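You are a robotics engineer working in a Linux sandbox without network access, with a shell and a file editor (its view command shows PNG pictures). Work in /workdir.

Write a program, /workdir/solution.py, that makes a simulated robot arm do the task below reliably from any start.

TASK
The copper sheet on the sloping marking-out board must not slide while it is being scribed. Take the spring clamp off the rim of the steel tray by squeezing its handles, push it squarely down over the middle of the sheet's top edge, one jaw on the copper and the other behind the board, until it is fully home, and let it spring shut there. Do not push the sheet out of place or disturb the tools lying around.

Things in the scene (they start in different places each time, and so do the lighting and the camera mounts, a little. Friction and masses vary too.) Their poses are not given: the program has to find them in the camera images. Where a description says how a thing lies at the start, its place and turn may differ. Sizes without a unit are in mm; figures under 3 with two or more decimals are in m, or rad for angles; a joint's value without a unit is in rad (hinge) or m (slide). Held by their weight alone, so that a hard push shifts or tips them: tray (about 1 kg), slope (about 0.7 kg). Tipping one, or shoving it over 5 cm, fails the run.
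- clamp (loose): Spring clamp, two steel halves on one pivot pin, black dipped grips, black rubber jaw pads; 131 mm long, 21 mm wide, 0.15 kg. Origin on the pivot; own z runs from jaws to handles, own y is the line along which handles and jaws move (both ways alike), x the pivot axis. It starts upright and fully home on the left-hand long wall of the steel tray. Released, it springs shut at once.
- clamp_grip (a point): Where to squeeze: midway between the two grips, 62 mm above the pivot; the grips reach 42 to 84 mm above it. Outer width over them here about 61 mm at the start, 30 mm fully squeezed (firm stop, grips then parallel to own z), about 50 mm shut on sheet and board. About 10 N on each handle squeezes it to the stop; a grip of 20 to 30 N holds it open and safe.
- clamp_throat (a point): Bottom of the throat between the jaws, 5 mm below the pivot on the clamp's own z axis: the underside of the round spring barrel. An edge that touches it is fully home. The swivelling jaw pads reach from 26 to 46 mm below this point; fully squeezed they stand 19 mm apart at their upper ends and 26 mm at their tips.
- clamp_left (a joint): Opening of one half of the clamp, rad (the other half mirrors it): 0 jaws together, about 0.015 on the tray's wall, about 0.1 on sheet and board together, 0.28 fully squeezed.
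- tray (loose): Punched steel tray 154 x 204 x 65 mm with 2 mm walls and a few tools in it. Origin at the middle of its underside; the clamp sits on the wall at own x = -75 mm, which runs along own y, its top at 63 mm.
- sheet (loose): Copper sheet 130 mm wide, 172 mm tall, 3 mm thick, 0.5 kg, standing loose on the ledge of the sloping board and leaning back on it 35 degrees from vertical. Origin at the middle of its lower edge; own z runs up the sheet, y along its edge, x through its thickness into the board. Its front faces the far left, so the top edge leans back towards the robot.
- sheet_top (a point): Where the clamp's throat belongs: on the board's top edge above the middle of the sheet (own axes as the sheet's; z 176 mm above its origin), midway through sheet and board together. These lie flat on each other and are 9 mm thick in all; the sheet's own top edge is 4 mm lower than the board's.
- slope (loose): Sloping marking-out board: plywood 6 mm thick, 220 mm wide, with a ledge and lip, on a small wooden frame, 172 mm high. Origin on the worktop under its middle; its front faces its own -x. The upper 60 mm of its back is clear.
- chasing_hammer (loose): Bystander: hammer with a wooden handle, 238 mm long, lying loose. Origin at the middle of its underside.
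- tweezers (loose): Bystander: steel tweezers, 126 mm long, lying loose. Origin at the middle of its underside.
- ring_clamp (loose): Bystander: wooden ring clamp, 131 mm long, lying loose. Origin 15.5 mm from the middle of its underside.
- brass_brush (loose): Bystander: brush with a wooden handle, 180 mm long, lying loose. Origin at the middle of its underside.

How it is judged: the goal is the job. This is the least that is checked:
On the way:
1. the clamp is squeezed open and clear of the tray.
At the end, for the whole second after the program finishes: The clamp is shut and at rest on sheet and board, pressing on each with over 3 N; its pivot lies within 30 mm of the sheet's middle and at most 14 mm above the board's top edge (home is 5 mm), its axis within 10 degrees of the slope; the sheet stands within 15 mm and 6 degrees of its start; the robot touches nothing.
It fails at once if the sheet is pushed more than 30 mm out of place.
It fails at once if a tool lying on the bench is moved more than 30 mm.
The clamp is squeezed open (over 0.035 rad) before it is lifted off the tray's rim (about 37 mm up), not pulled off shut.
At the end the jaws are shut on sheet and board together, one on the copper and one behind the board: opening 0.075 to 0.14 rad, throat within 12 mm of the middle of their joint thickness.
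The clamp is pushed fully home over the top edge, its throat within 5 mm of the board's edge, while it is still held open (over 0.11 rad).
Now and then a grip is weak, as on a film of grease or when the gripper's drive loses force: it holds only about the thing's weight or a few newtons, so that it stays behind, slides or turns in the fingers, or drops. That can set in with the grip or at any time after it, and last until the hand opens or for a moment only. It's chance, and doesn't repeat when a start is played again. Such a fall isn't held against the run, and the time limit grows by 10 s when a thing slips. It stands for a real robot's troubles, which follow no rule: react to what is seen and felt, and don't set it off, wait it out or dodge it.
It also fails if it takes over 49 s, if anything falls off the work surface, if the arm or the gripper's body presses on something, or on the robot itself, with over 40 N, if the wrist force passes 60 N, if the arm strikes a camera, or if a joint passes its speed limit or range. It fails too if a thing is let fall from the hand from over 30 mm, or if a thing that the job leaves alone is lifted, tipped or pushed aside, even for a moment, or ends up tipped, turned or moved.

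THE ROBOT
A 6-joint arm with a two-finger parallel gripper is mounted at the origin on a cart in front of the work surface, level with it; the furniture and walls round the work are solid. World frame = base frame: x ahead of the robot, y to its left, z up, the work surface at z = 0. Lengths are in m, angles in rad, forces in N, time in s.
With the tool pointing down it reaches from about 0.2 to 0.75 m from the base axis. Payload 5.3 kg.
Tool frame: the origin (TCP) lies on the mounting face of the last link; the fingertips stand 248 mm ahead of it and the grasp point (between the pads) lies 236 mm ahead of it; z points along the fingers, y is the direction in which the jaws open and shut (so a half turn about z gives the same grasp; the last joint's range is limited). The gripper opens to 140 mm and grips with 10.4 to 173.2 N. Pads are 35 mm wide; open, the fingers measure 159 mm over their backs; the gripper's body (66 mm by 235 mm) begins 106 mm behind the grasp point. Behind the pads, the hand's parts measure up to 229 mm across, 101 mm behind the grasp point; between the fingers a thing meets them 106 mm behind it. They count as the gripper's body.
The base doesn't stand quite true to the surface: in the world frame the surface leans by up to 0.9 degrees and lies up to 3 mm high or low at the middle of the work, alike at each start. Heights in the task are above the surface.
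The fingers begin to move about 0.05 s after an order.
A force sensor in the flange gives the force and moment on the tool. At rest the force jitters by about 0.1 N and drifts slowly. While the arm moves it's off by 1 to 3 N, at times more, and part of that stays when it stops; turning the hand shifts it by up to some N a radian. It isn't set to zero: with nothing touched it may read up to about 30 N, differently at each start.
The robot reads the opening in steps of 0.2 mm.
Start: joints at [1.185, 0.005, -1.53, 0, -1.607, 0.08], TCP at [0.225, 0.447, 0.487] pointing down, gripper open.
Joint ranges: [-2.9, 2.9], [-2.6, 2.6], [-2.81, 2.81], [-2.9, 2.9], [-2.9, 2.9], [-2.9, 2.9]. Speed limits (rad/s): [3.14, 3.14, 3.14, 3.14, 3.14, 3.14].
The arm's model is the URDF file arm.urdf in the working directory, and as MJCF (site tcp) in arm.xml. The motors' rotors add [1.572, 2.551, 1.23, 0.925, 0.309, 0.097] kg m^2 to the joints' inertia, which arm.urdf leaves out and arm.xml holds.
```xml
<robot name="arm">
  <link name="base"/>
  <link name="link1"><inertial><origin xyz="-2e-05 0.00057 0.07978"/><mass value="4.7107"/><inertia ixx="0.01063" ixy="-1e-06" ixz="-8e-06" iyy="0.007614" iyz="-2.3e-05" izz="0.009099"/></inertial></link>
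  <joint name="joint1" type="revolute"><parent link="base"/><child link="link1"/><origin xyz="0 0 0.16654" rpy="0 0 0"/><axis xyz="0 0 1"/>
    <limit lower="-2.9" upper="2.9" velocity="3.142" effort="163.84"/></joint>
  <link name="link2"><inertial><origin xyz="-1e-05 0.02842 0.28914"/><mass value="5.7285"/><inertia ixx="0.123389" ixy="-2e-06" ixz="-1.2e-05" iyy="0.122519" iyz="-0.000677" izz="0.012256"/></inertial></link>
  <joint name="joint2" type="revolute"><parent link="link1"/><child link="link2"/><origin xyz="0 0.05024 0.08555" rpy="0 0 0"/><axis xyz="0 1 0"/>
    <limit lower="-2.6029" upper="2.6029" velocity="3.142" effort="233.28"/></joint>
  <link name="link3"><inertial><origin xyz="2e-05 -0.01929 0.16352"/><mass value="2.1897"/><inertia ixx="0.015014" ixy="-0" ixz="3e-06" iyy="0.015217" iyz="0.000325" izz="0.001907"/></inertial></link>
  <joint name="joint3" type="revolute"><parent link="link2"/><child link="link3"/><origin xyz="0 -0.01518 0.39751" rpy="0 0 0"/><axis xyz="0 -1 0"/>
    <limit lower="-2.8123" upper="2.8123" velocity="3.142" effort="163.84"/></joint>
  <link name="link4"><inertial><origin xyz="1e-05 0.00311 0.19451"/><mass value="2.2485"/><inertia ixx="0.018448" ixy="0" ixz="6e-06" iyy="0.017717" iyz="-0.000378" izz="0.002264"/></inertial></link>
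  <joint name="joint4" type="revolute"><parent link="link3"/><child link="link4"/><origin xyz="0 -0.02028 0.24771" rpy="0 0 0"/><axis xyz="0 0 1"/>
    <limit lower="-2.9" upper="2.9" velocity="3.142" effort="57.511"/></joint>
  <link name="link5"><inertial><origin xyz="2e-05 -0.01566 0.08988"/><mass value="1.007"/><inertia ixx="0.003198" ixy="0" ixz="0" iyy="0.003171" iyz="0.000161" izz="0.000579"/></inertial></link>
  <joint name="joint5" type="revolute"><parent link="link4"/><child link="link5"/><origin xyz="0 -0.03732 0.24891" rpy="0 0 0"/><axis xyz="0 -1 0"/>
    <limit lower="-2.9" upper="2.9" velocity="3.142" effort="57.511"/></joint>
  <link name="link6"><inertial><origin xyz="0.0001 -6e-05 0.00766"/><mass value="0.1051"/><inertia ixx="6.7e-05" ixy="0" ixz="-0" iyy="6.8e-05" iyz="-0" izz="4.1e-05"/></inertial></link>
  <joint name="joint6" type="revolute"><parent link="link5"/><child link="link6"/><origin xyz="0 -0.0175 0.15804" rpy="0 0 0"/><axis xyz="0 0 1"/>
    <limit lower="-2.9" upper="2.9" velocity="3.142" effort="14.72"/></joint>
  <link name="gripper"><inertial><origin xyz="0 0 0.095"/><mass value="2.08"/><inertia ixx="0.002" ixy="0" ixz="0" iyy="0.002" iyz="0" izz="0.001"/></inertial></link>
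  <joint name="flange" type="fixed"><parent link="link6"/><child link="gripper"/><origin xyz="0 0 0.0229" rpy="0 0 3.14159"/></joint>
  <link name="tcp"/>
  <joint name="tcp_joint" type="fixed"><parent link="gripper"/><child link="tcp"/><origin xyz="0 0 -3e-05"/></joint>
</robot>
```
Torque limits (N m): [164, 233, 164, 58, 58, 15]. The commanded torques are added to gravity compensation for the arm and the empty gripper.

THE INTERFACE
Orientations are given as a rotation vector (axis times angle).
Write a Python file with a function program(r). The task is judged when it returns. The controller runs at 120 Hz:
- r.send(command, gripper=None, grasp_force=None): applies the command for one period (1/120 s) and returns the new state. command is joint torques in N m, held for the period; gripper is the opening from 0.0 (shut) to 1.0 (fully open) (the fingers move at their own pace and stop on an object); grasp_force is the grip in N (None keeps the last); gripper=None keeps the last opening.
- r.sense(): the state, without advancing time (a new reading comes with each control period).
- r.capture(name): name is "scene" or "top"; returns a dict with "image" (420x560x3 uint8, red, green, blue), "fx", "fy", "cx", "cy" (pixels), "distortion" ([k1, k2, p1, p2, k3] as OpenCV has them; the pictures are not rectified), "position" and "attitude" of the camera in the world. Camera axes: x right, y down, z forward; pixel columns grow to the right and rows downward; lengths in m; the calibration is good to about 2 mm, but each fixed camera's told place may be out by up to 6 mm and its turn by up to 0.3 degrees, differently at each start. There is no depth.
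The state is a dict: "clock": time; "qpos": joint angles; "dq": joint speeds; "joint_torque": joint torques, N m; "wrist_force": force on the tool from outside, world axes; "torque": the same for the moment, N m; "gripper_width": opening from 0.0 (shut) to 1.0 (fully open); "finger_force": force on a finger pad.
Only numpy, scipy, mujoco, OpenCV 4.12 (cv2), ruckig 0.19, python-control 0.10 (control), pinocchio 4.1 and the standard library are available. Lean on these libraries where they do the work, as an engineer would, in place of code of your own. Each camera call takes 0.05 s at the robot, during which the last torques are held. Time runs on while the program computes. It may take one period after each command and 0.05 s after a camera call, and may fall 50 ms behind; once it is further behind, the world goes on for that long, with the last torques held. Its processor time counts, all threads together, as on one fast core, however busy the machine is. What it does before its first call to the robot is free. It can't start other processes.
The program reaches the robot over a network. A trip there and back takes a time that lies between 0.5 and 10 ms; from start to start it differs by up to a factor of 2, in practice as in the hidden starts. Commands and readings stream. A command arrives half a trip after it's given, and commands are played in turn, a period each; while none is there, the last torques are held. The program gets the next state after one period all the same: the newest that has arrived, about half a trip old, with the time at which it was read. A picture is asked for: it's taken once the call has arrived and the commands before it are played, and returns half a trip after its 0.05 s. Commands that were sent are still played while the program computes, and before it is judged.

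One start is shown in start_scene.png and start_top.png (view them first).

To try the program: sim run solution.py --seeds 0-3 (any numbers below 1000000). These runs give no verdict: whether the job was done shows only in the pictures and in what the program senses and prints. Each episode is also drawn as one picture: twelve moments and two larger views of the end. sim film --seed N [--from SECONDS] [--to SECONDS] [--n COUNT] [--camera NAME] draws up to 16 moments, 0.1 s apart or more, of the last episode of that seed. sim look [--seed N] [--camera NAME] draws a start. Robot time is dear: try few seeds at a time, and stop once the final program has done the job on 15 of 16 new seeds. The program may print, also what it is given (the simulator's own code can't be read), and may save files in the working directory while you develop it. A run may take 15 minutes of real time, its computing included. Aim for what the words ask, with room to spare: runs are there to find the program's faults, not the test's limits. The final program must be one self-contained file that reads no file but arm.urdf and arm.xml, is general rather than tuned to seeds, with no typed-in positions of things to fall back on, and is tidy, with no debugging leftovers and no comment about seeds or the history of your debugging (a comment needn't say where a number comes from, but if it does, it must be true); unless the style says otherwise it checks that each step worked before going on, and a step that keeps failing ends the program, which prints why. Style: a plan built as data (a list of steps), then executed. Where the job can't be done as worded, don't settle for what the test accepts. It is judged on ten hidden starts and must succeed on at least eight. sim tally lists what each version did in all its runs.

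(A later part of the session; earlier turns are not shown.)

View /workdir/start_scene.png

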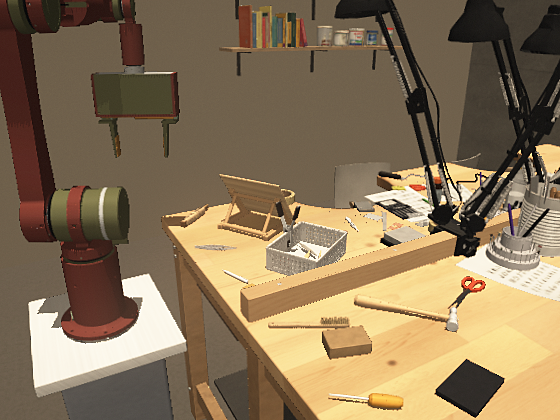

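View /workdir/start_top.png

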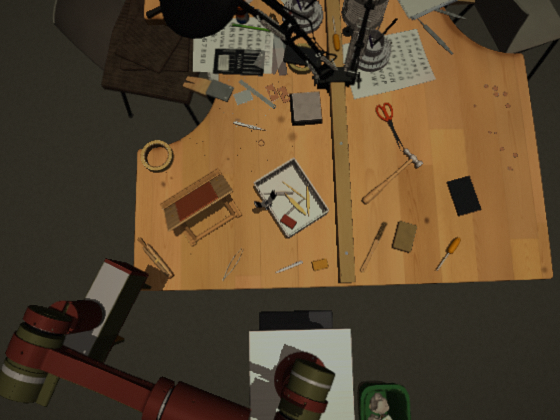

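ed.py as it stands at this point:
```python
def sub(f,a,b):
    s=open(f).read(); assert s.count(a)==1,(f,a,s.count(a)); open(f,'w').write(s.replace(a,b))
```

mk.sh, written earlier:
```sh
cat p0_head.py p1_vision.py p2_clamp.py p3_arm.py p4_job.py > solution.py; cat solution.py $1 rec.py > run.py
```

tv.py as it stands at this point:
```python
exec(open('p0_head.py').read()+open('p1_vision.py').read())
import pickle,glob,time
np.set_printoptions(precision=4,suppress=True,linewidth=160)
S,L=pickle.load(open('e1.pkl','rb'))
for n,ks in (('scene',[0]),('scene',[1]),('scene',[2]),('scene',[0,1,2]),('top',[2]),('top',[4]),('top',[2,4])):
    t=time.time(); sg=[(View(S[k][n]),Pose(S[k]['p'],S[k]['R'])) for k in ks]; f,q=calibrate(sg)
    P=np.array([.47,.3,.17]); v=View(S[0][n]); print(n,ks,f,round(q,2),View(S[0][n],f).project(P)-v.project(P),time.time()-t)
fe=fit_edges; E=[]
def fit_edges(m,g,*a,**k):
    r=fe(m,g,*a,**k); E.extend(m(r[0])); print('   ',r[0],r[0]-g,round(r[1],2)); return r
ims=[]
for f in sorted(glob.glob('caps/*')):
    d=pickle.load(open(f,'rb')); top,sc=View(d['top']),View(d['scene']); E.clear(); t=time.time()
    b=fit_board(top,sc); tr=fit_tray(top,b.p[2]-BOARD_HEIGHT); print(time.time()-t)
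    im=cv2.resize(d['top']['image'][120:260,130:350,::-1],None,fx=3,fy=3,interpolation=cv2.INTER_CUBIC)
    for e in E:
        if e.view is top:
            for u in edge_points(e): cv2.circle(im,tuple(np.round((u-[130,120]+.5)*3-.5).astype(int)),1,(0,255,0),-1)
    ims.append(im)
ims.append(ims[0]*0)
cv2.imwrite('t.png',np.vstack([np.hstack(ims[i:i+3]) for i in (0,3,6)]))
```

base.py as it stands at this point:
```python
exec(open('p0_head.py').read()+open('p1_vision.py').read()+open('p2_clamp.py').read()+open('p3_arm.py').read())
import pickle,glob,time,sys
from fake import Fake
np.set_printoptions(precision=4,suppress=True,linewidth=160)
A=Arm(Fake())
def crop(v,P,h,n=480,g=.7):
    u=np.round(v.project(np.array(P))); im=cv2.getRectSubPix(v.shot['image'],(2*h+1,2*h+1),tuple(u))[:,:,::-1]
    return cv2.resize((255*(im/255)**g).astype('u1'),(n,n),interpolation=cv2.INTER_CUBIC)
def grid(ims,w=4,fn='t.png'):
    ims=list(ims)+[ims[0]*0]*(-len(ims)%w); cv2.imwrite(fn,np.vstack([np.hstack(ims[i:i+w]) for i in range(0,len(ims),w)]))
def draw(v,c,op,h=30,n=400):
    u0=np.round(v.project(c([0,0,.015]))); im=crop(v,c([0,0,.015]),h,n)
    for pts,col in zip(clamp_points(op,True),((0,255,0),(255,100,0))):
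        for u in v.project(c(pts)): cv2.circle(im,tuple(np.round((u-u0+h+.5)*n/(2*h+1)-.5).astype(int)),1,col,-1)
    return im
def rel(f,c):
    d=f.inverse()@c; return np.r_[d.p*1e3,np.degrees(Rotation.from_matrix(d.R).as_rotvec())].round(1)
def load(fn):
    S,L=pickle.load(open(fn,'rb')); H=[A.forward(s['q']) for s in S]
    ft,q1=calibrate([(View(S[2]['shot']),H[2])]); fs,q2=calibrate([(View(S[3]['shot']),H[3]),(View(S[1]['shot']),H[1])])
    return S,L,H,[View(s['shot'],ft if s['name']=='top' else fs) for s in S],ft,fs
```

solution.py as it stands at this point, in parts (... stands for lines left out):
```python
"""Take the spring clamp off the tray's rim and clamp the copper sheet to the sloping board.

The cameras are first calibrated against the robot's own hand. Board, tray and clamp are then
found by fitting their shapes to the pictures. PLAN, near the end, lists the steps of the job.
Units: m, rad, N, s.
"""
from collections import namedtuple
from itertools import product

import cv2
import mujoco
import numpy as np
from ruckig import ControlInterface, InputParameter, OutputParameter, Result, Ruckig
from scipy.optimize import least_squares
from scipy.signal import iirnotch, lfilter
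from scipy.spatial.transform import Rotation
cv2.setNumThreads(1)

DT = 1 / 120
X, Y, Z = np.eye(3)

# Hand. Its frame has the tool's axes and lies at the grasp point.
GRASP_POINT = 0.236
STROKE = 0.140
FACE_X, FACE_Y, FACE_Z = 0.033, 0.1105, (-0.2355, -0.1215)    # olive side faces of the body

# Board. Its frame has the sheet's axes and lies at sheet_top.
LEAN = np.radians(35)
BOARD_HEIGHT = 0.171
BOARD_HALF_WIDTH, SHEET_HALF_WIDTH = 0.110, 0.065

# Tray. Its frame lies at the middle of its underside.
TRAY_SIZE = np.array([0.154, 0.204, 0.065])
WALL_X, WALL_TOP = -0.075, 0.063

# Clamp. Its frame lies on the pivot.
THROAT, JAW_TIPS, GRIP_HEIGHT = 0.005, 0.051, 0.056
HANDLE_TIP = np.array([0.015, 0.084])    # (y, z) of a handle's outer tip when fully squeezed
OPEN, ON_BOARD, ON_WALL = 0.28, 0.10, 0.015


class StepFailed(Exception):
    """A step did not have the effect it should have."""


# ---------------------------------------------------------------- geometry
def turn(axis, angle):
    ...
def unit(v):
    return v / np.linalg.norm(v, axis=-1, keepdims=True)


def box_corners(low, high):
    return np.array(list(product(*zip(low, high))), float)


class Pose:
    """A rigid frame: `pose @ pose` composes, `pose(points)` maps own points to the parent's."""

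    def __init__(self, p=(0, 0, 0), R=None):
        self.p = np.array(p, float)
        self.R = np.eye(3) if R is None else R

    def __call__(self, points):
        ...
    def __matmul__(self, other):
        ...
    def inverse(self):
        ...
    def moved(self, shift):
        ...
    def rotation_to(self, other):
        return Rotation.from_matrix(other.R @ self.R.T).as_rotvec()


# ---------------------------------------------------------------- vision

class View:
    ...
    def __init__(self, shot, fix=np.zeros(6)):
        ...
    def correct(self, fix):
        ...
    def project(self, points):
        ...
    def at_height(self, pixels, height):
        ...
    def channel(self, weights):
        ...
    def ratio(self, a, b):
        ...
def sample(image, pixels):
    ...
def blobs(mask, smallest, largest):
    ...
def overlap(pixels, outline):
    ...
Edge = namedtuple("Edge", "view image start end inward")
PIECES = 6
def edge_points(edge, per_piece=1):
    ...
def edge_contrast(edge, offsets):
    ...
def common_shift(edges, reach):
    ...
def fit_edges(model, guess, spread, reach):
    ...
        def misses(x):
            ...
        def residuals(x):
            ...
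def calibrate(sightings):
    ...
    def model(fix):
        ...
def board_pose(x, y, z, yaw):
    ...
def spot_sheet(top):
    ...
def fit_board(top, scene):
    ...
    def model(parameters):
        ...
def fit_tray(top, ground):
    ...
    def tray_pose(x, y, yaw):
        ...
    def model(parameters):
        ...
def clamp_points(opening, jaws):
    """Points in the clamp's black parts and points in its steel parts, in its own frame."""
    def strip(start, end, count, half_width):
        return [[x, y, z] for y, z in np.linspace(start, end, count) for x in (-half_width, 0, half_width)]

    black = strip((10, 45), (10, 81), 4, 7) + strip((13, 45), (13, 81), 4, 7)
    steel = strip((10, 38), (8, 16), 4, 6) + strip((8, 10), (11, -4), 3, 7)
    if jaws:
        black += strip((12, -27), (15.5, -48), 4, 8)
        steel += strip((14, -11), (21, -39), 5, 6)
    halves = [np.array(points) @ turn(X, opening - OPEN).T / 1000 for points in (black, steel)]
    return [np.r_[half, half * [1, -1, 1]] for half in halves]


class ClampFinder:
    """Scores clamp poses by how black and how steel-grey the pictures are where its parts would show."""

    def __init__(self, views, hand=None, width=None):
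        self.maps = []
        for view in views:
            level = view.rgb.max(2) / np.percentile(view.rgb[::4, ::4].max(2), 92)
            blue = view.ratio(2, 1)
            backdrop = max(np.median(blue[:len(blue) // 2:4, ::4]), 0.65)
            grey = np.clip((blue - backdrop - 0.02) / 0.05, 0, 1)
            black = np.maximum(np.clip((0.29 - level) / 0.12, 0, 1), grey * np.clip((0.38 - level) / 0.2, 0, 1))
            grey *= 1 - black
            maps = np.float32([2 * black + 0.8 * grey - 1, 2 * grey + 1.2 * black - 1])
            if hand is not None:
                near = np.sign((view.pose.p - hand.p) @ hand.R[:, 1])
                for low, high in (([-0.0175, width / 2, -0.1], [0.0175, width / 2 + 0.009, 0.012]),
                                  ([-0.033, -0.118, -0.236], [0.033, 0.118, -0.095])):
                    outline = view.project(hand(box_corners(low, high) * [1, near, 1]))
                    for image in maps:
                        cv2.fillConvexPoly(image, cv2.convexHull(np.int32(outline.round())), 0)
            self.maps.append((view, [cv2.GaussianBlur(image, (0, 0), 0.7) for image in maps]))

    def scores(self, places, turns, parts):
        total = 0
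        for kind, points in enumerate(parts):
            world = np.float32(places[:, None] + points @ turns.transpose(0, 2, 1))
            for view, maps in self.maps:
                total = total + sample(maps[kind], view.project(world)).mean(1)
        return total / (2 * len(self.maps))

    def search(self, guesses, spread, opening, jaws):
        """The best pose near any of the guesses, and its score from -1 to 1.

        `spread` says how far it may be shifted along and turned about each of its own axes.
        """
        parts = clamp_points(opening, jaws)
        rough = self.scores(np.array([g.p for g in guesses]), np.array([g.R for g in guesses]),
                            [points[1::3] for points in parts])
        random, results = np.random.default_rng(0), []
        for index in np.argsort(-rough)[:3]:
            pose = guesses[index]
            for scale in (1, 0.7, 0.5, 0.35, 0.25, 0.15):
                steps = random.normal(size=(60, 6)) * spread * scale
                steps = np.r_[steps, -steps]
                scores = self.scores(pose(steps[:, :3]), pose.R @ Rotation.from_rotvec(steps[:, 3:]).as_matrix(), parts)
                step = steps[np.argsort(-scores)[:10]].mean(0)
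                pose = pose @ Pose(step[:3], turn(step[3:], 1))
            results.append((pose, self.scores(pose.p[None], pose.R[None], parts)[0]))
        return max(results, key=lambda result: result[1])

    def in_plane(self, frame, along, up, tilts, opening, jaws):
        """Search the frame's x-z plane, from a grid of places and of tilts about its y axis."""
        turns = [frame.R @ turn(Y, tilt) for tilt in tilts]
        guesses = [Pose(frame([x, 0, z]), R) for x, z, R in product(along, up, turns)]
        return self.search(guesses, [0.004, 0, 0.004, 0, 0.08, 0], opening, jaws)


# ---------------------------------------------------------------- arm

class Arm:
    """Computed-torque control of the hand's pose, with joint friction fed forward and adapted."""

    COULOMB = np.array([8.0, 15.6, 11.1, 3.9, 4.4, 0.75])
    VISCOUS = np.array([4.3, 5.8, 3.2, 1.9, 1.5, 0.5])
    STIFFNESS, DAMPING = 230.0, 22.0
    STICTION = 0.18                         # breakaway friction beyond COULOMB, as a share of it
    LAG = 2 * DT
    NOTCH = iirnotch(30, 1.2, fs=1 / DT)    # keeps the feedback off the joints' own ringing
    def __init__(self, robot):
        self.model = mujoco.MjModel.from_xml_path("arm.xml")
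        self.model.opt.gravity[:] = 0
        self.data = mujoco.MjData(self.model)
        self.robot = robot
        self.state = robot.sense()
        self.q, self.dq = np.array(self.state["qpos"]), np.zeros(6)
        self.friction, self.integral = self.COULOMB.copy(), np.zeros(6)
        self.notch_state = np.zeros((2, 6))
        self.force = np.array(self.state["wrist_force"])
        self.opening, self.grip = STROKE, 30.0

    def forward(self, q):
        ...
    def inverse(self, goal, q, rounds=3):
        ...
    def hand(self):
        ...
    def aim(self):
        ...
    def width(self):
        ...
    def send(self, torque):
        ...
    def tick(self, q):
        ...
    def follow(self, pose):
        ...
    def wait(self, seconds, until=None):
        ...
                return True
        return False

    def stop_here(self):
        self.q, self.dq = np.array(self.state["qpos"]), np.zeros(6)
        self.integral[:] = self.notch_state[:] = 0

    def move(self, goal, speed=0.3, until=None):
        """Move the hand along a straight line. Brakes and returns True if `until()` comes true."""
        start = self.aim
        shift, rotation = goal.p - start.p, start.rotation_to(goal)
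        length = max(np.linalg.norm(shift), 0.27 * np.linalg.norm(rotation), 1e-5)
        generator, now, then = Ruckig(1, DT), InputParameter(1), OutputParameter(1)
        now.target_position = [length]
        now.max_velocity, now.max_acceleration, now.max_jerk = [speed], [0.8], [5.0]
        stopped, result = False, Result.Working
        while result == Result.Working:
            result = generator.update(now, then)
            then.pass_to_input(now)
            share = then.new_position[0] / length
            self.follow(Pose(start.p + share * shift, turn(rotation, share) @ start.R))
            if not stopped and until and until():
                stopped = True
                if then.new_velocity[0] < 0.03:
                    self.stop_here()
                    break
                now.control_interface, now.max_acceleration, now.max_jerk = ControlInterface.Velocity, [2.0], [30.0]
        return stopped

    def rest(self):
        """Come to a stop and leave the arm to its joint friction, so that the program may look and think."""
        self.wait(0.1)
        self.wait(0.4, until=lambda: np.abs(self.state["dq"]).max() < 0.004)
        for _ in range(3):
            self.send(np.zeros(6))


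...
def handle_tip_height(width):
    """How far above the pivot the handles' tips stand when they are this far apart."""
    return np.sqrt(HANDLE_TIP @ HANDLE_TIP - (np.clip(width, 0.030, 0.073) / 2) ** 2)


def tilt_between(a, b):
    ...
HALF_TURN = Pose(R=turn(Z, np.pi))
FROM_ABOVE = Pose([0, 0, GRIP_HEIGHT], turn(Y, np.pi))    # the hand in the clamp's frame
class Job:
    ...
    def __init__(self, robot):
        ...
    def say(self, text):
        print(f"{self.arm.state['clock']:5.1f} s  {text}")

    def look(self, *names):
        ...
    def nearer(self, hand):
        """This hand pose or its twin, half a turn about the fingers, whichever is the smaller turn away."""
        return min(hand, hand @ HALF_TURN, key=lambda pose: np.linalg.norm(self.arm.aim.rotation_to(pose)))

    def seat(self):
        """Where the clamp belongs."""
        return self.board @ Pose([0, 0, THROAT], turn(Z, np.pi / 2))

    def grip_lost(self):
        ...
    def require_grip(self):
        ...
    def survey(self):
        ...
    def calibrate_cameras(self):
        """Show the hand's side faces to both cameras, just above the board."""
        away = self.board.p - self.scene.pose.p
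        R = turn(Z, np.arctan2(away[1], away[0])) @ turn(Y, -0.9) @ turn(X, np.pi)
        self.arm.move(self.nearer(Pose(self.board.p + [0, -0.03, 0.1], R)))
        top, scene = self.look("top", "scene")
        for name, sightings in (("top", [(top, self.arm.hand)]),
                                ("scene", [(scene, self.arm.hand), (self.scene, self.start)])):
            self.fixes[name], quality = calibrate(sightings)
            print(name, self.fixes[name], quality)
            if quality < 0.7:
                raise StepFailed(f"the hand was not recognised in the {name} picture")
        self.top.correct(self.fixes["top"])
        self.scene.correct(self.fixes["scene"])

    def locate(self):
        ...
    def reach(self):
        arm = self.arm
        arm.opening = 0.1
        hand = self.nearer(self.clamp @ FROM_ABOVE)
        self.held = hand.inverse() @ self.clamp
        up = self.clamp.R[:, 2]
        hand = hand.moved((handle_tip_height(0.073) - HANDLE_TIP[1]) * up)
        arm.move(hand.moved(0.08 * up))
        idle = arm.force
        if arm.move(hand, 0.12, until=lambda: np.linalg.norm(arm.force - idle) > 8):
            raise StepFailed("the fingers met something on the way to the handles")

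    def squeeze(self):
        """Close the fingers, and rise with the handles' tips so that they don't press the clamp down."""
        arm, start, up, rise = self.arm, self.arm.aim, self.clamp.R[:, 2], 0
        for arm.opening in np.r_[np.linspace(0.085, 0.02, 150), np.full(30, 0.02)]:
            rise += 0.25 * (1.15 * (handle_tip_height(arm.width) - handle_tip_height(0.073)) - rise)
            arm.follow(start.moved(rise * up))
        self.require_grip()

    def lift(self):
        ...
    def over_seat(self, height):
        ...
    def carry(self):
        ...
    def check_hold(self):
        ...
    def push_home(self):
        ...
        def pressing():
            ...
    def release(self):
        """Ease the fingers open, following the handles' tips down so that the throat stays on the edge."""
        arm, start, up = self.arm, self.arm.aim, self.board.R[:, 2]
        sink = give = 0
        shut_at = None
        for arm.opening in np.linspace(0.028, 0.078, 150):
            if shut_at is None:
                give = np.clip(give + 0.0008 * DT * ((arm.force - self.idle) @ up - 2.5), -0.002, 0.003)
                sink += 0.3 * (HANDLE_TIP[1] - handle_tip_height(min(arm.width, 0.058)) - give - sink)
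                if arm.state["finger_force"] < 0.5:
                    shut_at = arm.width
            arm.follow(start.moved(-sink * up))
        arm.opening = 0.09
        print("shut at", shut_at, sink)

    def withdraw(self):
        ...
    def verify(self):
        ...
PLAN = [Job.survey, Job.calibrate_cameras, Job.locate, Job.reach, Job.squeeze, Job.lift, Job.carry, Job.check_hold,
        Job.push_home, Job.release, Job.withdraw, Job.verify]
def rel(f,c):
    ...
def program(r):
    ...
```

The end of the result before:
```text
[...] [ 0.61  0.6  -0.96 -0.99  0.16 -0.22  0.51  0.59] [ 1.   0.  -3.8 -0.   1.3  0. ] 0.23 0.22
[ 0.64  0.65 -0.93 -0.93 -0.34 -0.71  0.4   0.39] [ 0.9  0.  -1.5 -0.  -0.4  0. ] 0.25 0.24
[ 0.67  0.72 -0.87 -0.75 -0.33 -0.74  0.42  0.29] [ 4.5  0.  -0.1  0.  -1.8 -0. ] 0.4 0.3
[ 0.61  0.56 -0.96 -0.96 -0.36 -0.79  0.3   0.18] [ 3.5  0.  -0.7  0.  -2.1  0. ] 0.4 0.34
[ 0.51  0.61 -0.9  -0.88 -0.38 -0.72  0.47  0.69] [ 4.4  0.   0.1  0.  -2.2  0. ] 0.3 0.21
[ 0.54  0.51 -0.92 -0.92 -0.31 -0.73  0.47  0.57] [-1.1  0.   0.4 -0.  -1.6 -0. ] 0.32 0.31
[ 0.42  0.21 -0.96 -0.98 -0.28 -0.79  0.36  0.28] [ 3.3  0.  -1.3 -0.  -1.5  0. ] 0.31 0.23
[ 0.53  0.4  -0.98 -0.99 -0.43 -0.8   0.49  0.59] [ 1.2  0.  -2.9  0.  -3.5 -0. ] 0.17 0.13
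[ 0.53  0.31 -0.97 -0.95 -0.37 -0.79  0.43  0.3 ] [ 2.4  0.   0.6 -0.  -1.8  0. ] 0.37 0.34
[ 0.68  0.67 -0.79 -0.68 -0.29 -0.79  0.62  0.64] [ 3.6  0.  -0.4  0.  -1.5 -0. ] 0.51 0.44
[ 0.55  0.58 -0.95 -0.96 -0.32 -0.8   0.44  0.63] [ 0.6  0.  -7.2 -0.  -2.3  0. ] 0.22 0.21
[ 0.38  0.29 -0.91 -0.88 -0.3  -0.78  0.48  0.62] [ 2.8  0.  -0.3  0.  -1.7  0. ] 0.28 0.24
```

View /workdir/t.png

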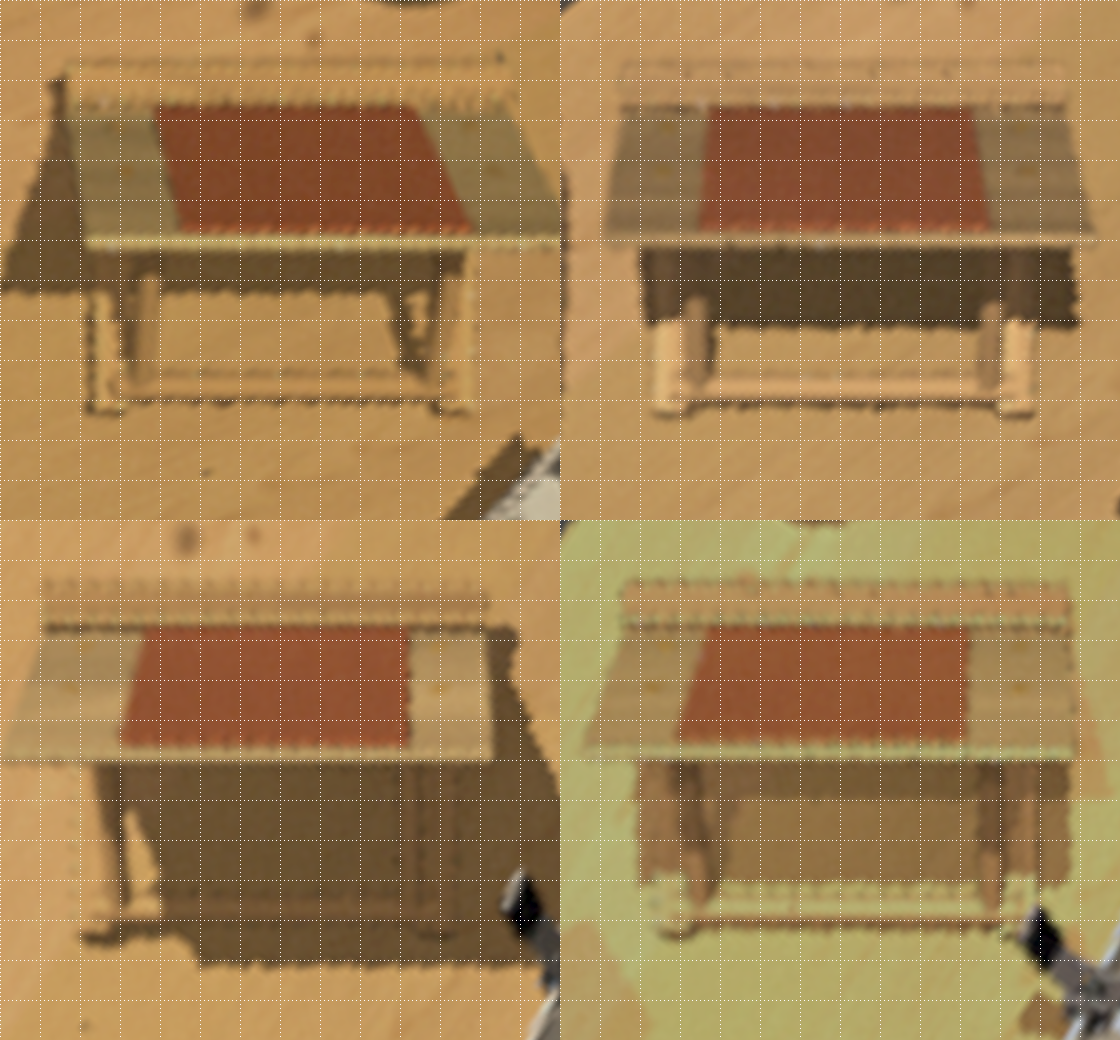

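```bash
cd /workdir; python - <<'E'
from ed import sub
sub('p0_head.py','0.033, 0.1105,','0.033, 0.1098,')
sub('p0_head.py','''OPEN, ON_BOARD, ON_WALL = 0.28, 0.10, 0.015
''','''OPEN, ON_BOARD, ON_WALL, SHUT = 0.28, 0.10, 0.015, 0.0    # opening of one half
''')
sub('p0_head.py','THROAT, JAW_TIPS, GRIP_HEIGHT = 0.005, 0.051, 0.056\n','THROAT, JAW_TIPS = 0.005, 0.051          # below the pivot\n')
sub('p0_head.py','''STROKE = 0.140
''','''STROKE, FINGERTIPS, PAD_HALF_WIDTH = 0.140, 0.012, 0.0175
GRIP, FIRM_GRIP = 30.0, 60.0
''')
sub('p0_head.py','''class Pose:''','''def box_points(low, high, counts):
    return np.array(list(product(*map(np.linspace, low, high, counts))))


def angle_between(a, b):
    return np.arccos(np.clip(a @ b, -1, 1))


class Pose:''')
sub('p0_head.py','''        return Rotation.from_matrix(other.R @ self.R.T).as_rotvec()
''','''        return Rotation.from_matrix(other.R @ self.R.T).as_rotvec()


HALF_TURN = Pose(R=turn(Z, np.pi))
''')
sub('p2_clamp.py','''                for low, high in (([-0.0175, width / 2, -0.1], [0.0175, width / 2 + 0.009, 0.012]),
                                  ([-0.033, -0.118, -0.236], [0.033, 0.118, -0.095])):
''','''                for low, high in hand_boxes(width):
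''')
sub('p2_clamp.py','''class ClampFinder:
    """Scores clamp poses by how black and how steel-grey the pictures are where its parts would show."""
''','''def hand_boxes(width):
    """The finger on the +y side and the body, as (low, high) corners in the hand's frame."""
    return [([-PAD_HALF_WIDTH, width / 2, -0.1], [PAD_HALF_WIDTH, width / 2 + 0.009, FINGERTIPS]),
            ([-FACE_X, -0.118, -GRASP_POINT], [FACE_X, 0.118, -0.095])]


# `black` is the score of the black parts alone: above 0 where the clamp really is.
Match = namedtuple("Match", "pose score black")


class ClampFinder:
    """Scores clamp poses by how black and how steel-grey the pictures are where its parts would show.

    What the hand, if given, hides counts neither for nor against a pose.
    """
''')
sub('p2_clamp.py','''        total = 0
''','''        """From -1 to 1, for many poses at once."""
        total = 0
''')
sub('p2_clamp.py','''        return total / (2 * len(self.maps))

''','''        return total / (len(parts) * len(self.maps))

    def match(self, pose, parts):
        return Match(pose, *(self.scores(pose.p[None], pose.R[None], some)[0] for some in (parts, parts[:1])))

''')
sub('p2_clamp.py','''    def search(self, guesses, spread, opening, jaws):
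        """The best pose near any of the guesses, and its score from -1 to 1.

        `spread` says how far it may be shifted along and turned about each of its own axes.
        """
        parts = clamp_points(opening, jaws)
''','''    def search(self, guesses, spread, parts):
        """The best match near any of the guesses; `spread` is the step along and about each of its own axes."""
''')
s=open('p2_clamp.py').read()
s=s[:s.index("            results.append(")]+'''            results.append(self.match(pose, parts))
        return max(results, key=lambda match: match.score)

    def in_plane(self, frame, along, up, tilts, parts):
        """Search the frame's x-z plane, from a grid of places and of tilts about its y axis."""
        turns = [frame.R @ turn(Y, tilt) for tilt in tilts]
        guesses = [Pose(frame([x, 0, z]), R) for x, z, R in product(along, up, turns)]
        return self.search(guesses, [0.004, 0, 0.004, 0, 0.08, 0], parts)

    def on_edge(self, seat, opening):
        """The clamp shut on the edge whose middle has this seat."""
        return self.in_plane(seat, np.arange(-0.09, 0.091, 0.006), np.arange(0, 0.045, 0.01),
                             np.arange(-0.6, 0.61, 0.15), clamp_points(opening, jaws=False))

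    def lying(self, earlier, ground):
        """The clamp lying somewhere, starting from the patches that are black in the first view but weren't."""
        top, (black, _) = self.maps[0]
        was_black = cv2.dilate(np.uint8(earlier.maps[0][1][0] > 0), np.ones((3, 3)))
        guesses, parts = [], clamp_points(SHUT, jaws=True)
        for pixels in blobs((black > -0.1) & (was_black == 0), 4, 200):
            grip = top.at_height(pixels.mean(0), ground + 0.0105)[0]
            if 0.2 < np.hypot(*grip[:2]) < 0.85:
                for yaw, side in product(np.arange(0, 2 * np.pi, 0.15), (-1, 1)):
                    R = turn(Z, yaw) @ turn(Y, np.pi / 2)
                    guesses.append(Pose(grip - R @ [0, side * 0.028, 0.057], R))
        if not guesses:
            return Match(None, -1, -1)
        from_above = ClampFinder([top])
        flat = from_above.search(guesses, [0, 0.004, 0.004, 0.08, 0, 0], parts)
        sight = unit(top.pose.p - flat.pose.p)
        raised = [flat.pose.moved(height * sight) @ Pose(R=turn(Y, pitch) @ turn(Z, roll)) for height, pitch, roll in
                  product(np.arange(0, 0.061, 0.006), np.arange(-0.75, 0.76, 0.15), np.arange(-0.4, 0.41, 0.2))]
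        propped = self.search(raised, [0.003, 0.003, 0.003, 0.06, 0.08, 0.1], parts)
        if propped.score > self.match(flat.pose, parts).score + 0.15:
            return from_above.match(propped.pose, parts)
        return flat


def clear_spot(top, ground, near, keep_off):
    """The middle of the widest bare stretch of bench near a point; `keep_off` marks points that won't do."""
    cell = 0.004
    grid = box_points([*near[:2] - 0.3, ground], [*near[:2] + 0.3, ground], [151, 151, 1]).reshape(151, 151, 3)
    brightness = cv2.GaussianBlur(np.log(top.rgb[..., 0] + 5), (0, 0), 0.7)
    contrast = cv2.morphologyEx(brightness, cv2.MORPH_GRADIENT, np.ones((3, 3)))
    pixels = top.project(grid)
    bare = (sample(contrast, pixels) < 0.13) & (sample(top.ratio(2, 0), pixels) < 0.55) & ~keep_off(grid)
    room = cell * cv2.distanceTransform(np.pad(np.uint8(bare), 1), cv2.DIST_L2, 5)[1:-1, 1:-1]
    room *= np.abs(np.hypot(grid[..., 0], grid[..., 1]) - 0.52) < 0.19
    merit = np.minimum(room, 0.09) - 0.03 * np.linalg.norm(grid - near, axis=2)
    best = np.unravel_index(merit.argmax(), merit.shape)
    if room[best] < 0.04:
        raise StepFailed("no bare spot on the bench to lay the clamp on")
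    return grid[best]

'''
open('p2_clamp.py','w').write(s)

s=open('p3_arm.py').read()
a=s.index('    def move(self'); b=s.index('    def rest(self')
s=s[:a]+'''    def route(self, goal, q):
        """A route from the joint angles q to the goal within the joints' ranges, or None."""
        for extra_twist in (0, -2 * np.pi, 2 * np.pi):
            route = Route(self.forward(q), goal, extra_twist)
            shares = np.linspace(0, 1, 3 + int(route.length / 0.03))
            path = [q]
            for share in shares[1:]:
                path.append(self.inverse(route.at(share), path[-1]))
            inside = (np.abs(path) < self.model.jnt_range[:, 1] - 0.07).all(0)
            if not inside[:5].all() or np.linalg.norm(self.forward(path[-1]).p - goal.p) > 0.001:
                return None
            if inside[5]:
                route.end = path[-1]
                route.top_speed = self.JOINT_SPEED * shares[1] * route.length / (np.abs(np.diff(path, axis=0)).max() + 1e-9)
                return route
        return None

    def move(self, goal, speed=0.3, until=None):
        """Move the hand along a straight line. Brakes and returns True if `until()` comes true."""
        route = self.route(goal, self.q)
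        if route is None:
            raise StepFailed("the hand can't get there")
        generator, now, then = Ruckig(1, DT), InputParameter(1), OutputParameter(1)
        now.target_position = [route.length]
        now.max_velocity, now.max_acceleration, now.max_jerk = [min(speed, route.top_speed)], [0.8], [5.0]
        stopped, result = False, Result.Working
        while result == Result.Working:
            result = generator.update(now, then)
            then.pass_to_input(now)
            self.follow(route.at(then.new_position[0] / route.length))
            if not stopped and until and until():
                stopped = True
                if then.new_velocity[0] < 0.055:
                    self.stop_here()
                    break
                now.control_interface, now.max_acceleration, now.max_jerk = ControlInterface.Velocity, [2.0], [30.0]
        return stopped

    def feeler(self, limit):
        """A test for the wrist force having changed by more than `limit` from now."""
        idle = self.force
        return lambda: np.linalg.norm(self.force - idle) > limit

'''+s[b:]
s=s.replace('''class Arm:''','''class Route:
    """A straight line for the grasp point, on which the fingers swing the shortest way and twist about themselves."""

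    def __init__(self, start, goal, extra_twist):
        self.start, self.shift = start, goal.p - start.p
        axis = np.cross(start.R[:, 2], goal.R[:, 2])
        self.swing = axis / (np.linalg.norm(axis) + 1e-12) * angle_between(start.R[:, 2], goal.R[:, 2])
        rest = (turn(self.swing, 1) @ start.R).T @ goal.R
        self.twist = np.arctan2(rest[1, 0], rest[0, 0]) + extra_twist
        self.length = max(np.linalg.norm(self.shift), 0.3 * np.linalg.norm(self.swing), 0.2 * abs(self.twist), 1e-5)
        self.end = self.top_speed = None

    def at(self, share):
        return Pose(self.start.p + share * self.shift,
                    turn(self.swing, share) @ self.start.R @ turn(Z, share * self.twist))


class Arm:''').replace("STROKE, 30.0","STROKE, GRIP").replace("    LAG = 2 * DT\n","    JOINT_SPEED = 1.8\n    LAG = 2 * DT\n")
open('p3_arm.py','w').write(s)
E
cat > p4_job.py <<'E'

# ---------------------------------------------------------------- the job

REACH_WIDTH = 0.092      # finger opening that passes the spread handles
SPREAD_WIDTH = 0.073     # over the handles' tips when the clamp sits on the tray
HOVER = 0.075            # height above its seat from which the clamp is pushed home


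def handle_tip_height(width):
    """How far above the pivot the handles' tips stand when they are this far apart."""
    return np.sqrt(HANDLE_TIP @ HANDLE_TIP - (np.clip(width, 2 * HANDLE_TIP[0], SPREAD_WIDTH) / 2) ** 2)


def hand_points(width):
    """Points on both fingers and on the body, in the hand's frame."""
    finger, body = hand_boxes(width)
    finger = box_points(*finger, [5, 2, 9])
    return np.r_[finger, finger * [1, -1, 1], box_points(*body, [3, 13, 6])]


def offset(frame, pose):
    """The pose's place in the frame, and the angle between their z axes."""
    return frame.inverse()(pose.p), angle_between(frame.R[:, 2], pose.R[:, 2])


class Job:
    """What is known about the scene, and a method for each step of the plan."""

    def __init__(self, robot):
        self.robot, self.arm = robot, Arm(robot)
        self.start = self.arm.hand
        self.fixes = {"top": np.zeros(6), "scene": np.zeros(6)}
        self.first_views = self.views = None      # (top, scene) at the start and at the last look round
        self.first_board = self.board = self.tray = None
        self.clamp = None                         # where the clamp was last seen standing or lying
        self.edge = None                          # the seat on the tray or board that it was on, if any
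        self.held = None                          # the clamp in the hand's frame
        self.idle_force = None

    # ---- helpers

    def say(self, text):
        print(f"{self.arm.state['clock']:5.1f} s  {text}")

    def look(self, *names):
        self.arm.rest()
        return [View(self.robot.capture(name), self.fixes[name]) for name in names]

    @property
    def ground(self):
        return self.board.p[2] - BOARD_HEIGHT

    @property
    def seat(self):
        """Where the clamp belongs."""
        return self.board @ Pose([0, 0, THROAT], turn(Z, np.pi / 2))

    @property
    def carried(self):
        return self.arm.aim @ self.held

    def blocked(self, points, margin):
        """Which of the points lie in the tray's walls or in the slope, or within the margin of them."""
        def inside(frame, low, high, grow=margin):
            local = frame.inverse()(points)
            return ((local > np.subtract(low, grow)) & (local < np.add(high, grow))).all(-1)

        half, w = TRAY_SIZE[:2] / 2, BOARD_HALF_WIDTH
        walls = (inside(self.tray, [*-half, 0], [*half, TRAY_SIZE[2]])
                 & ~inside(self.tray, [*-half, -1], [*half, 1], -margin - 0.004))
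        foot = Pose([*self.board.p[:2], self.ground], self.board.R @ turn(Y, -LEAN))
        return (walls | inside(self.board, [-0.005, -w, -0.2], [0.005, w, 0])
                | inside(foot, [-0.13, -w, 0], [-0.09, w, 0.045])
                | inside(foot, [-0.09, -0.095, 0], [0.048, 0.095, 0.025])
                | inside(foot, [-0.04, -0.095, 0], [0.01, 0.095, 0.11]))

    def nearer(self, hand):
        """This hand pose or its twin, half a turn about the fingers, whichever is the smaller turn away."""
        return min(hand, hand @ HALF_TURN, key=lambda pose: np.linalg.norm(self.arm.aim.rotation_to(pose)))

    def overhead(self, hand, load=()):
        """The hand pose, raised if need be until the fingers and the load are well above the board."""
        lowest = hand(np.vstack([hand_points(REACH_WIDTH), *load]))[:, 2].min()
        return hand.moved(max(self.board.p[2] + 0.035 - lowest, 0) * Z)

    def over_seat(self, held, q):
        """The easiest route to holding the clamp square above its seat, with the wrist away from the far clutter."""
        hands = [self.seat @ Pose([0, 0, HOVER]) @ twin @ held.inverse() for twin in (Pose(), HALF_TURN)]
        routes = [self.arm.route(hand, q) for hand in hands if hand.R[0, 2] > -0.2]
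        return min(filter(None, routes), key=lambda route: np.abs(route.end - q).sum(), default=None)

    def jaws_on_edge(self):
        """How deep the carried clamp's jaws are over the edge it was last at."""
        if self.edge is None:
            return 0
        x, y, z = offset(self.edge, self.carried)[0]
        return max(JAW_TIPS - THROAT - z, 0) if abs(x) < 0.12 and abs(y) < 0.012 else 0

    def grip_lost(self):
        return not 0.026 < self.arm.width < 0.034

    def require_grip(self):
        if self.grip_lost():
            raise StepFailed(f"the clamp is not held open: the fingers are {1000 * self.arm.width:.0f} mm apart")

    def move_clamp(self, hand, speed=0.3):
        self.arm.move(hand, speed, until=self.grip_lost)
        self.require_grip()

    # ---- finding things

    def survey(self):
        self.first_views = self.views = self.look("top", "scene")
        self.board = board_pose(*spot_sheet(self.views[0]))

    def calibrate_cameras(self):
        """Show the hand's side faces to both cameras, just above the board."""
        away = self.board.p - self.views[1].pose.p
        R = turn(Z, np.arctan2(away[1], away[0])) @ turn(Y, -0.9) @ turn(X, np.pi)
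        self.arm.move(self.nearer(Pose(self.board.p + [0, -0.03, 0.1], R)))
        top, scene = self.look("top", "scene")
        sightings = {"top": [(top, self.arm.hand)], "scene": [(scene, self.arm.hand), (self.views[1], self.start)]}
        for name, view in zip(sightings, self.views):
            self.fixes[name], quality = calibrate(sightings[name])
            if quality < 0.6:
                raise StepFailed(f"the hand was not recognised in the {name} picture")
            view.correct(self.fixes[name])

    def look_round(self):
        """Take the hand out of the cameras' way and take new pictures."""
        self.arm.move(self.overhead(self.arm.aim))
        self.arm.move(self.nearer(self.start.moved(0.06 * Z)))
        self.views = self.look("top", "scene")

    def locate(self):
        self.board = fit_board(*self.views)
        self.first_board = self.first_board or self.board
        self.tray = fit_tray(self.views[0], self.ground)
        finder = ClampFinder(self.views)
        rim = self.tray @ Pose([WALL_X, 0, WALL_TOP + THROAT], turn(Z, np.pi / 2))
        for self.edge, opening, place in ((rim, ON_WALL, "tray"), (self.seat, ON_BOARD, "board")):
            self.clamp, _, black = finder.on_edge(self.edge, opening)
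            if black > 0:
                if offset(self.edge, self.clamp)[1] < 0.06:
                    self.clamp.R = self.edge.R
                self.say(f"the clamp is on the {place}")
                return
        self.edge = None
        self.clamp, _, black = finder.lying(ClampFinder(self.first_views), self.ground)
        if black < -0.1:
            raise StepFailed("the clamp is nowhere to be seen")
        self.say("the clamp is lying loose")

    # ---- taking the clamp

    def grasps(self):
        """Hand poses on the handles, best first: in line with the clamp on an edge, else from overhead."""
        slants = [0] if self.edge else np.radians([0, 25, -25, 50, -50, 70, -70, 90, -90, 110, -110])
        hands = [self.clamp @ Pose([0, 0, 0.064 if slant else 0.056], turn(Y, np.pi + slant)) for slant in slants]
        for hand in sorted(hands, key=lambda hand: hand.R[2, 2]):
            sunk = max(self.ground + 0.004 - hand(hand_points(REACH_WIDTH))[:, 2].min(), 0)
            if hand.R[2, 2] < -0.6:
                hand = self.nearer(hand @ Pose([0, 0, sunk / hand.R[2, 2]]))
                yield from (hand, hand @ HALF_TURN)

    def reach(self):
        arm = self.arm
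        for hand in self.grasps():
            self.held = hand.inverse() @ self.clamp
            hand = hand.moved((handle_tip_height(SPREAD_WIDTH) - HANDLE_TIP[1]) * self.clamp.R[:, 2])
            before = hand @ Pose([0, 0, -0.08])
            way_in = [(hand @ Pose([0, 0, -back]))(hand_points(REACH_WIDTH)) for back in (0, 0.04, 0.08)]
            route = not self.blocked(np.vstack(way_in), 0.001).any() and arm.route(self.overhead(before), arm.q)
            if route and self.over_seat(self.held, route.end):
                break
        else:
            raise StepFailed("there is no way to get at the clamp's handles")
        arm.opening, arm.grip = REACH_WIDTH, GRIP
        arm.move(self.overhead(before))
        arm.move(before, 0.2, until=arm.feeler(12))
        if self.edge:
            arm.move(hand, 0.12, until=arm.feeler(8))
        elif not arm.move(hand @ Pose([0, 0, -0.025]), 0.08, until=arm.feeler(7)):
            if arm.move(hand, 0.02, until=arm.feeler(5)):
                arm.move(arm.aim @ Pose([0, 0, -0.0015]))
        short = hand.p - arm.aim.p
        if np.linalg.norm(short) > 0.011:
            raise StepFailed("the fingers met something on the way to the handles")
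        self.held = self.held.moved(short @ hand.R)

    def squeeze(self):
        """Close the fingers, and rise with the handles' tips so that they don't press the clamp down."""
        arm, start, rise = self.arm, self.arm.aim, 0
        for arm.opening in np.r_[np.linspace(0.085, 0.02, 150), np.full(30, 0.02)]:
            rise += 0.25 * (1.15 * (handle_tip_height(arm.width) - handle_tip_height(SPREAD_WIDTH)) - rise)
            arm.follow(start.moved(rise * self.clamp.R[:, 2]))
        self.require_grip()

    def lift(self):
        depth = self.jaws_on_edge()
        if depth:
            self.move_clamp(self.arm.aim.moved((depth + 0.014) * self.edge.R[:, 2]), 0.1)
        elif self.arm.aim.p[2] < self.board.p[2]:
            self.move_clamp(self.arm.aim @ Pose([0, 0, -0.08]), 0.1)
        self.move_clamp(self.overhead(self.arm.aim, [self.held([0, 0, -JAW_TIPS])]))

    def see_hold(self):
        """Look whether the clamp has slid or turned in the fingers, and if so note how it sits now."""
        views, hand = self.look("scene"), self.arm.hand
        finder, parts = ClampFinder(views, hand, self.arm.width), clamp_points(OPEN, jaws=True)
        expected, shifts = hand @ self.held, np.arange(-0.04, 0.041, 0.008)
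        seen = finder.in_plane(expected, shifts, shifts, np.arange(-1.2, 1.21, 0.15), parts)
        shift, tilt = offset(expected, seen.pose)
        if (seen.score > max(finder.match(expected, parts).score + 0.06, 0.1)
                and (np.linalg.norm(shift) > 0.008 or tilt > 0.07)):
            self.held = hand.inverse() @ seen.pose
            self.say(f"the clamp sits {1000 * np.linalg.norm(shift):.0f} mm and "
                     f"{np.degrees(tilt):.0f} degrees from where it was in the fingers")
            return True
        return False

    def check_hold(self):
        if self.see_hold():
            self.move_clamp(self.overhead(self.arm.aim, [self.held([0, 0, -JAW_TIPS])]))
        self.arm.wait(DT)
        self.require_grip()

    # ---- putting it on

    def carry(self):
        """Bring the clamp above its seat, until it is seen to hang there as expected."""
        self.edge = None
        for _ in range(3):
            route = self.over_seat(self.held, self.arm.q)
            if route is None:
                raise StepFailed("the arm can't hold the clamp square to the board")
            self.move_clamp(route.at(1))
            if not self.see_hold():
                return
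        raise StepFailed("the clamp keeps moving in the fingers")

    def push_home(self):
        """Slide the open jaws down over the edge until the throat bears on it."""
        arm, up, self.edge = self.arm, self.board.R[:, 2], self.seat
        start = arm.aim
        arm.wait(0.1)
        self.idle_force = arm.force
        rubbing = arm.feeler(6)

        def pressing():
            return (arm.force - self.idle_force) @ up > 3.5 or rubbing() or self.grip_lost()

        touched = (arm.move(start.moved((0.01 - HOVER) * up), 0.035, until=pressing)
                   or arm.move(start.moved((-0.012 - HOVER) * up), 0.01, until=pressing))
        arm.wait(0.05)
        self.require_grip()
        height = offset(self.seat, self.carried)[0][2]
        if not (touched and abs(height) < 0.006):
            self.see_hold()
            (x, _, height), tilt = offset(self.seat, self.carried)
            if height > 0.008 or abs(x) > 0.015 or tilt > 0.1:
                raise StepFailed(f"the clamp stopped {1000 * height:.0f} mm above its seat, "
                                 f"{np.degrees(tilt):.0f} degrees askew")
        self.say(f"pushed home with {(arm.force - self.idle_force) @ up:.1f} N, "
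                 f"{1000 * height:+.1f} mm from where the edge was seen")

    def release(self):
        """Ease the fingers open, following the handles' tips down so that the throat stays on the edge."""
        arm, start, up = self.arm, self.arm.aim, self.board.R[:, 2]
        sink, give, shut_at = 0, 0, None
        for arm.opening in np.linspace(0.028, 0.078, 150):
            if shut_at is None:
                give = np.clip(give + 0.0008 * DT * ((arm.force - self.idle_force) @ up - 2.5), -0.002, 0.003)
                sink += 0.3 * (HANDLE_TIP[1] - handle_tip_height(min(arm.width, 0.058)) - give - sink)
                if arm.state["finger_force"] < 0.5:
                    shut_at = arm.width
            arm.follow(start.moved(-sink * up))
        if shut_at is None or shut_at > 0.065:
            raise StepFailed("the jaws shut further than sheet and board would let them")
        self.say(f"the handles came to rest {1000 * shut_at:.0f} mm apart")

    def let_go(self):
        arm = self.arm
        arm.grip = GRIP
        for arm.opening in np.arange(arm.width, REACH_WIDTH, 0.001):
            arm.wait(DT)
        arm.opening = REACH_WIDTH
        arm.wait(0.15)
        arm.move(arm.aim @ Pose([0, 0, -0.07]), 0.15)

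    def verify(self):
        self.board = fit_board(*self.views)
        clamp, _, black = ClampFinder(self.views).on_edge(self.seat, ON_BOARD)
        if black < -0.1:
            raise StepFailed("the clamp is not on the board")
        (x, _, height), tilt = offset(self.seat, clamp)
        found = f"{1000 * x:+.0f} mm from the middle, {1000 * height:+.0f} mm from home, {np.degrees(tilt):.0f} degrees askew"
        if abs(x) > 0.018 or height > 0.004 or tilt > 0.12:
            raise StepFailed(f"the clamp is seen {found}")
        self.say(f"the clamp is seen {found}; "
                 f"the sheet has moved {1000 * np.linalg.norm(self.board.p - self.first_board.p):.1f} mm")

    # ---- when the grip fails

    def tighten(self):
        """Grip harder; that has worked if the clamp is held open."""
        self.arm.grip = FIRM_GRIP
        self.arm.wait(0.4)
        self.require_grip()

    def set_down(self):
        """Lay the clamp on the bench if it still hangs in the fingers with no edge between its jaws."""
        arm = self.arm
        if arm.width < 0.026 or self.jaws_on_edge() > 0.015 or self.carried.p[2] < self.ground + 0.04:
            return
        arm.rest()
        spot = clear_spot(self.first_views[0], self.ground, self.carried.p,
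                          lambda points: self.blocked(points + 0.01 * Z, 0.01))
        upright = Pose(spot, turn(Z, np.arctan2(arm.aim.R[1, 0], arm.aim.R[0, 0])) @ turn(X, np.pi))
        length, sideways = JAW_TIPS + handle_tip_height(SPREAD_WIDTH), upright.R[:, 0]
        # The jaws are stood on the bench; the handles' tips then swing down about them.
        arc = [upright.moved(length * (np.sin(a) - 0.5) * sideways + (length * np.cos(a) - 0.018) * Z)
               for a in (0, 0.45, 0.9, 1.28)]
        arm.move(self.overhead(arm.aim, [self.held([0, 0, -JAW_TIPS])]))
        arm.move(arc[0].moved(0.2 * Z))
        arm.move(arc[0].moved(0.045 * Z))
        arm.move(arc[0], 0.05, until=arm.feeler(5))
        for hand in arc[1:]:
            if not self.grip_lost() or arm.move(hand, 0.1, until=arm.feeler(10)):
                break
        self.edge = None
        if not self.grip_lost():
            raise StepFailed("the grip has come back, so the clamp need not be put down")


# ---------------------------------------------------------------- the plan

# Each step names the step that follows if it works, and the one that follows if it fails.
Step = namedtuple("Step", "name action then otherwise")
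PLAN = [
    Step("survey",     Job.survey,            "calibrate",  "survey"),
    Step("calibrate",  Job.calibrate_cameras, "locate",     "calibrate"),
    Step("locate",     Job.locate,            "reach",      "look again"),
    Step("reach",      Job.reach,             "squeeze",    "let go"),
    Step("squeeze",    Job.squeeze,           "lift",       "let go"),
    Step("lift",       Job.lift,              "check hold", "tighten"),
    Step("check hold", Job.check_hold,        "carry",      "tighten"),
    Step("carry",      Job.carry,             "push home",  "tighten"),
    Step("push home",  Job.push_home,         "release",    "tighten"),
    Step("release",    Job.release,           "withdraw",   "let go"),
    Step("withdraw",   Job.let_go,            "look",       "look"),
    Step("look",       Job.look_round,        "verify",     "look"),
    Step("verify",     Job.verify,            None,         "locate"),
    # Recovery.
    Step("tighten",    Job.tighten,           "lift",       "set down"),
    Step("set down",   Job.set_down,          "let go",     "lift"),
    Step("let go",     Job.let_go,            "look again", "look again"),
    Step("look again", Job.look_round,        "locate",     "look again"),
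]
TRIES = 3


def program(r):
    job, steps, failures = Job(r), {step.name: step for step in PLAN}, Counter()
    step = PLAN[0]
    while step:
        try:
            step.action(job)
            step = steps.get(step.then)
        except StepFailed as why:
            failures[step.name] += 1
            job.say(f"'{step.name}' failed: {why}")
            if failures[step.name] == TRIES:
                job.arm.rest()
                job.say(f"giving up, as '{step.name}' has failed {TRIES} times")
                return
            step = steps[step.otherwise]
    job.say("done")
E
sed -i 's/import namedtuple/import Counter, namedtuple/' p0_head.py
cat > inj.py <<'E'

# development only: emulate grip faults by overriding the gripper order
_p1=program
def program(r):
    import zlib
    MODES=eval(open('modes.txt').read())
    class W:
        t0=None; mode=None; active=False; done=False
        def sense(s): return r.sense()
        def capture(s,n):
            c=r.capture(n)
            if s.mode is None:
                k=int(abs(c['position'][0])*1e6); s.mode=MODES.get(k,('none',0,0,0)); print(k,s.mode)
            return c
        def send(s,t,gripper=None,grasp_force=None):
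            o=r.sense()
            if s.t0 is None and gripper<.15: s.t0=o['clock']
            if s.t0 is not None and not s.done and s.mode[0]!='none':
                kind,at,dur,w=s.mode; u=o['clock']-s.t0-at
                if u>0:
                    if u>dur or gripper>w/.14+.02: s.done=True
                    else: gripper=w/.14
            return r.send(t,gripper=gripper,grasp_force=grasp_force)
    _p1(W())
E
cat > modes.txt <<'E'
{289233:('weak on wall',0.5,99,.071),275785:('weak in carry',2.8,99,.069),290985:('drop',3.2,.35,.09),291390:('moment',3.0,.12,.06)}
E
sh mk.sh inj.py; python -c "
exec(open('solution.py').read())"; time sim run run.py --seeds 1-4 | grep -v -e printed
```

```text
seed 1: ran (28.67 s, 0.74 s of it while the program computed)
  peaks (forces smoothed over 0.04 s; joint_speed as a share of its limit): {'wrist_N': 3.99, 'joint_speed': 0.49}
    289233 ('weak on wall', 0.5, 99, 0.071)
      2.3 s  the clamp is on the tray
      7.6 s  'lift' failed: the clamp is not held open: the fingers are 63 mm apart
      8.0 s  'tighten' failed: the clamp is not held open: the fingers are 71 mm apart
     11.5 s  the clamp is on the tray
     22.7 s  pushed home with 5.7 N, +1.1 mm from where the edge was seen
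     23.9 s  the handles came to rest 59 mm apart
     27.1 s  the clamp is seen +1 mm from the middle, -4 mm from home, 0 degrees askew; the sheet has moved 0.3 mm
     27.1 s  done
    logs/015_289233.pkl
seed 2: ran (50.13 s, 1.95 s of it while the program computed)
  peaks (forces smoothed over 0.04 s; joint_speed as a share of its limit): {'wrist_N': 20.16, 'joint_speed': 0.55}
    275785 ('weak in carry', 2.8, 99, 0.069)
      2.1 s  the clamp is on the tray
     10.1 s  'carry' failed: the clamp is not held open: the fingers are 68 mm apart
     10.5 s  'tighten' failed: the clamp is not held open: the fingers are 69 mm apart
     19.7 s  the clamp is lying loose
     26.7 s  'squeeze' failed: the clamp is not held open: the fingers are 20 mm apart
     30.8 s  the clamp is lying loose
     37.7 s  'squeeze' failed: the clamp is not held open: the fingers are 20 mm apart
     41.8 s  the clamp is lying loose
     48.7 s  'squeeze' failed: the clamp is not held open: the fingers are 20 mm apart
     48.8 s  giving up, as 'squeeze' has failed 3 times
    logs/016_275785.pkl
seed 3: ran (20.98 s, 0.41 s of it while the program computed)
  peaks (forces smoothed over 0.04 s; joint_speed as a share of its limit): {'wrist_N': 4.23, 'joint_speed': 0.57}
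    290985 ('drop', 3.2, 0.35, 0.09)
      2.1 s  the clamp is on the tray
     10.2 s  'carry' failed: the clamp is not held open: the fingers are 57 mm apart
     10.6 s  'tighten' failed: the clamp is not held open: the fingers are 48 mm apart
     19.5 s  'look again' failed: the hand can't get there
     19.5 s  'look again' failed: the hand can't get there
     19.5 s  'look again' failed: the hand can't get there
     19.7 s  giving up, as 'look again' has failed 3 times
    logs/014_290985.pkl
seed 4: ran (19.3 s, 0.41 s of it while the program computed)
  peaks (forces smoothed over 0.04 s; joint_speed as a share of its limit): {'wrist_N': 4.49, 'joint_speed': 0.54}
    291390 ('moment', 3.0, 0.12, 0.06)
      2.2 s  the clamp is on the tray
     10.2 s  'carry' failed: the clamp is not held open: the fingers are 34 mm apart
     15.4 s  pushed home with 5.8 N, +1.1 mm from where the edge was seen
     16.6 s  the handles came to rest 59 mm apart
     17.8 s  'look' failed: the hand can't get there
     17.8 s  'look' failed: the hand can't get there
     17.9 s  'look' failed: the hand can't get there
     18.0 s  giving up, as 'look' has failed 3 times
    logs/013_291390.pkl
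seed 1 drawn, picture: /workdir/pics/film_27_1.png
seed 2 drawn, picture: /workdir/pics/film_27_2.png
seed 3 drawn, picture: /workdir/pics/film_27_3.png
seed 4 drawn, picture: /workdir/pics/film_27_4.png
4 run

real	3m49.583s
user	0m0.093s
sys	0m0.009s
```

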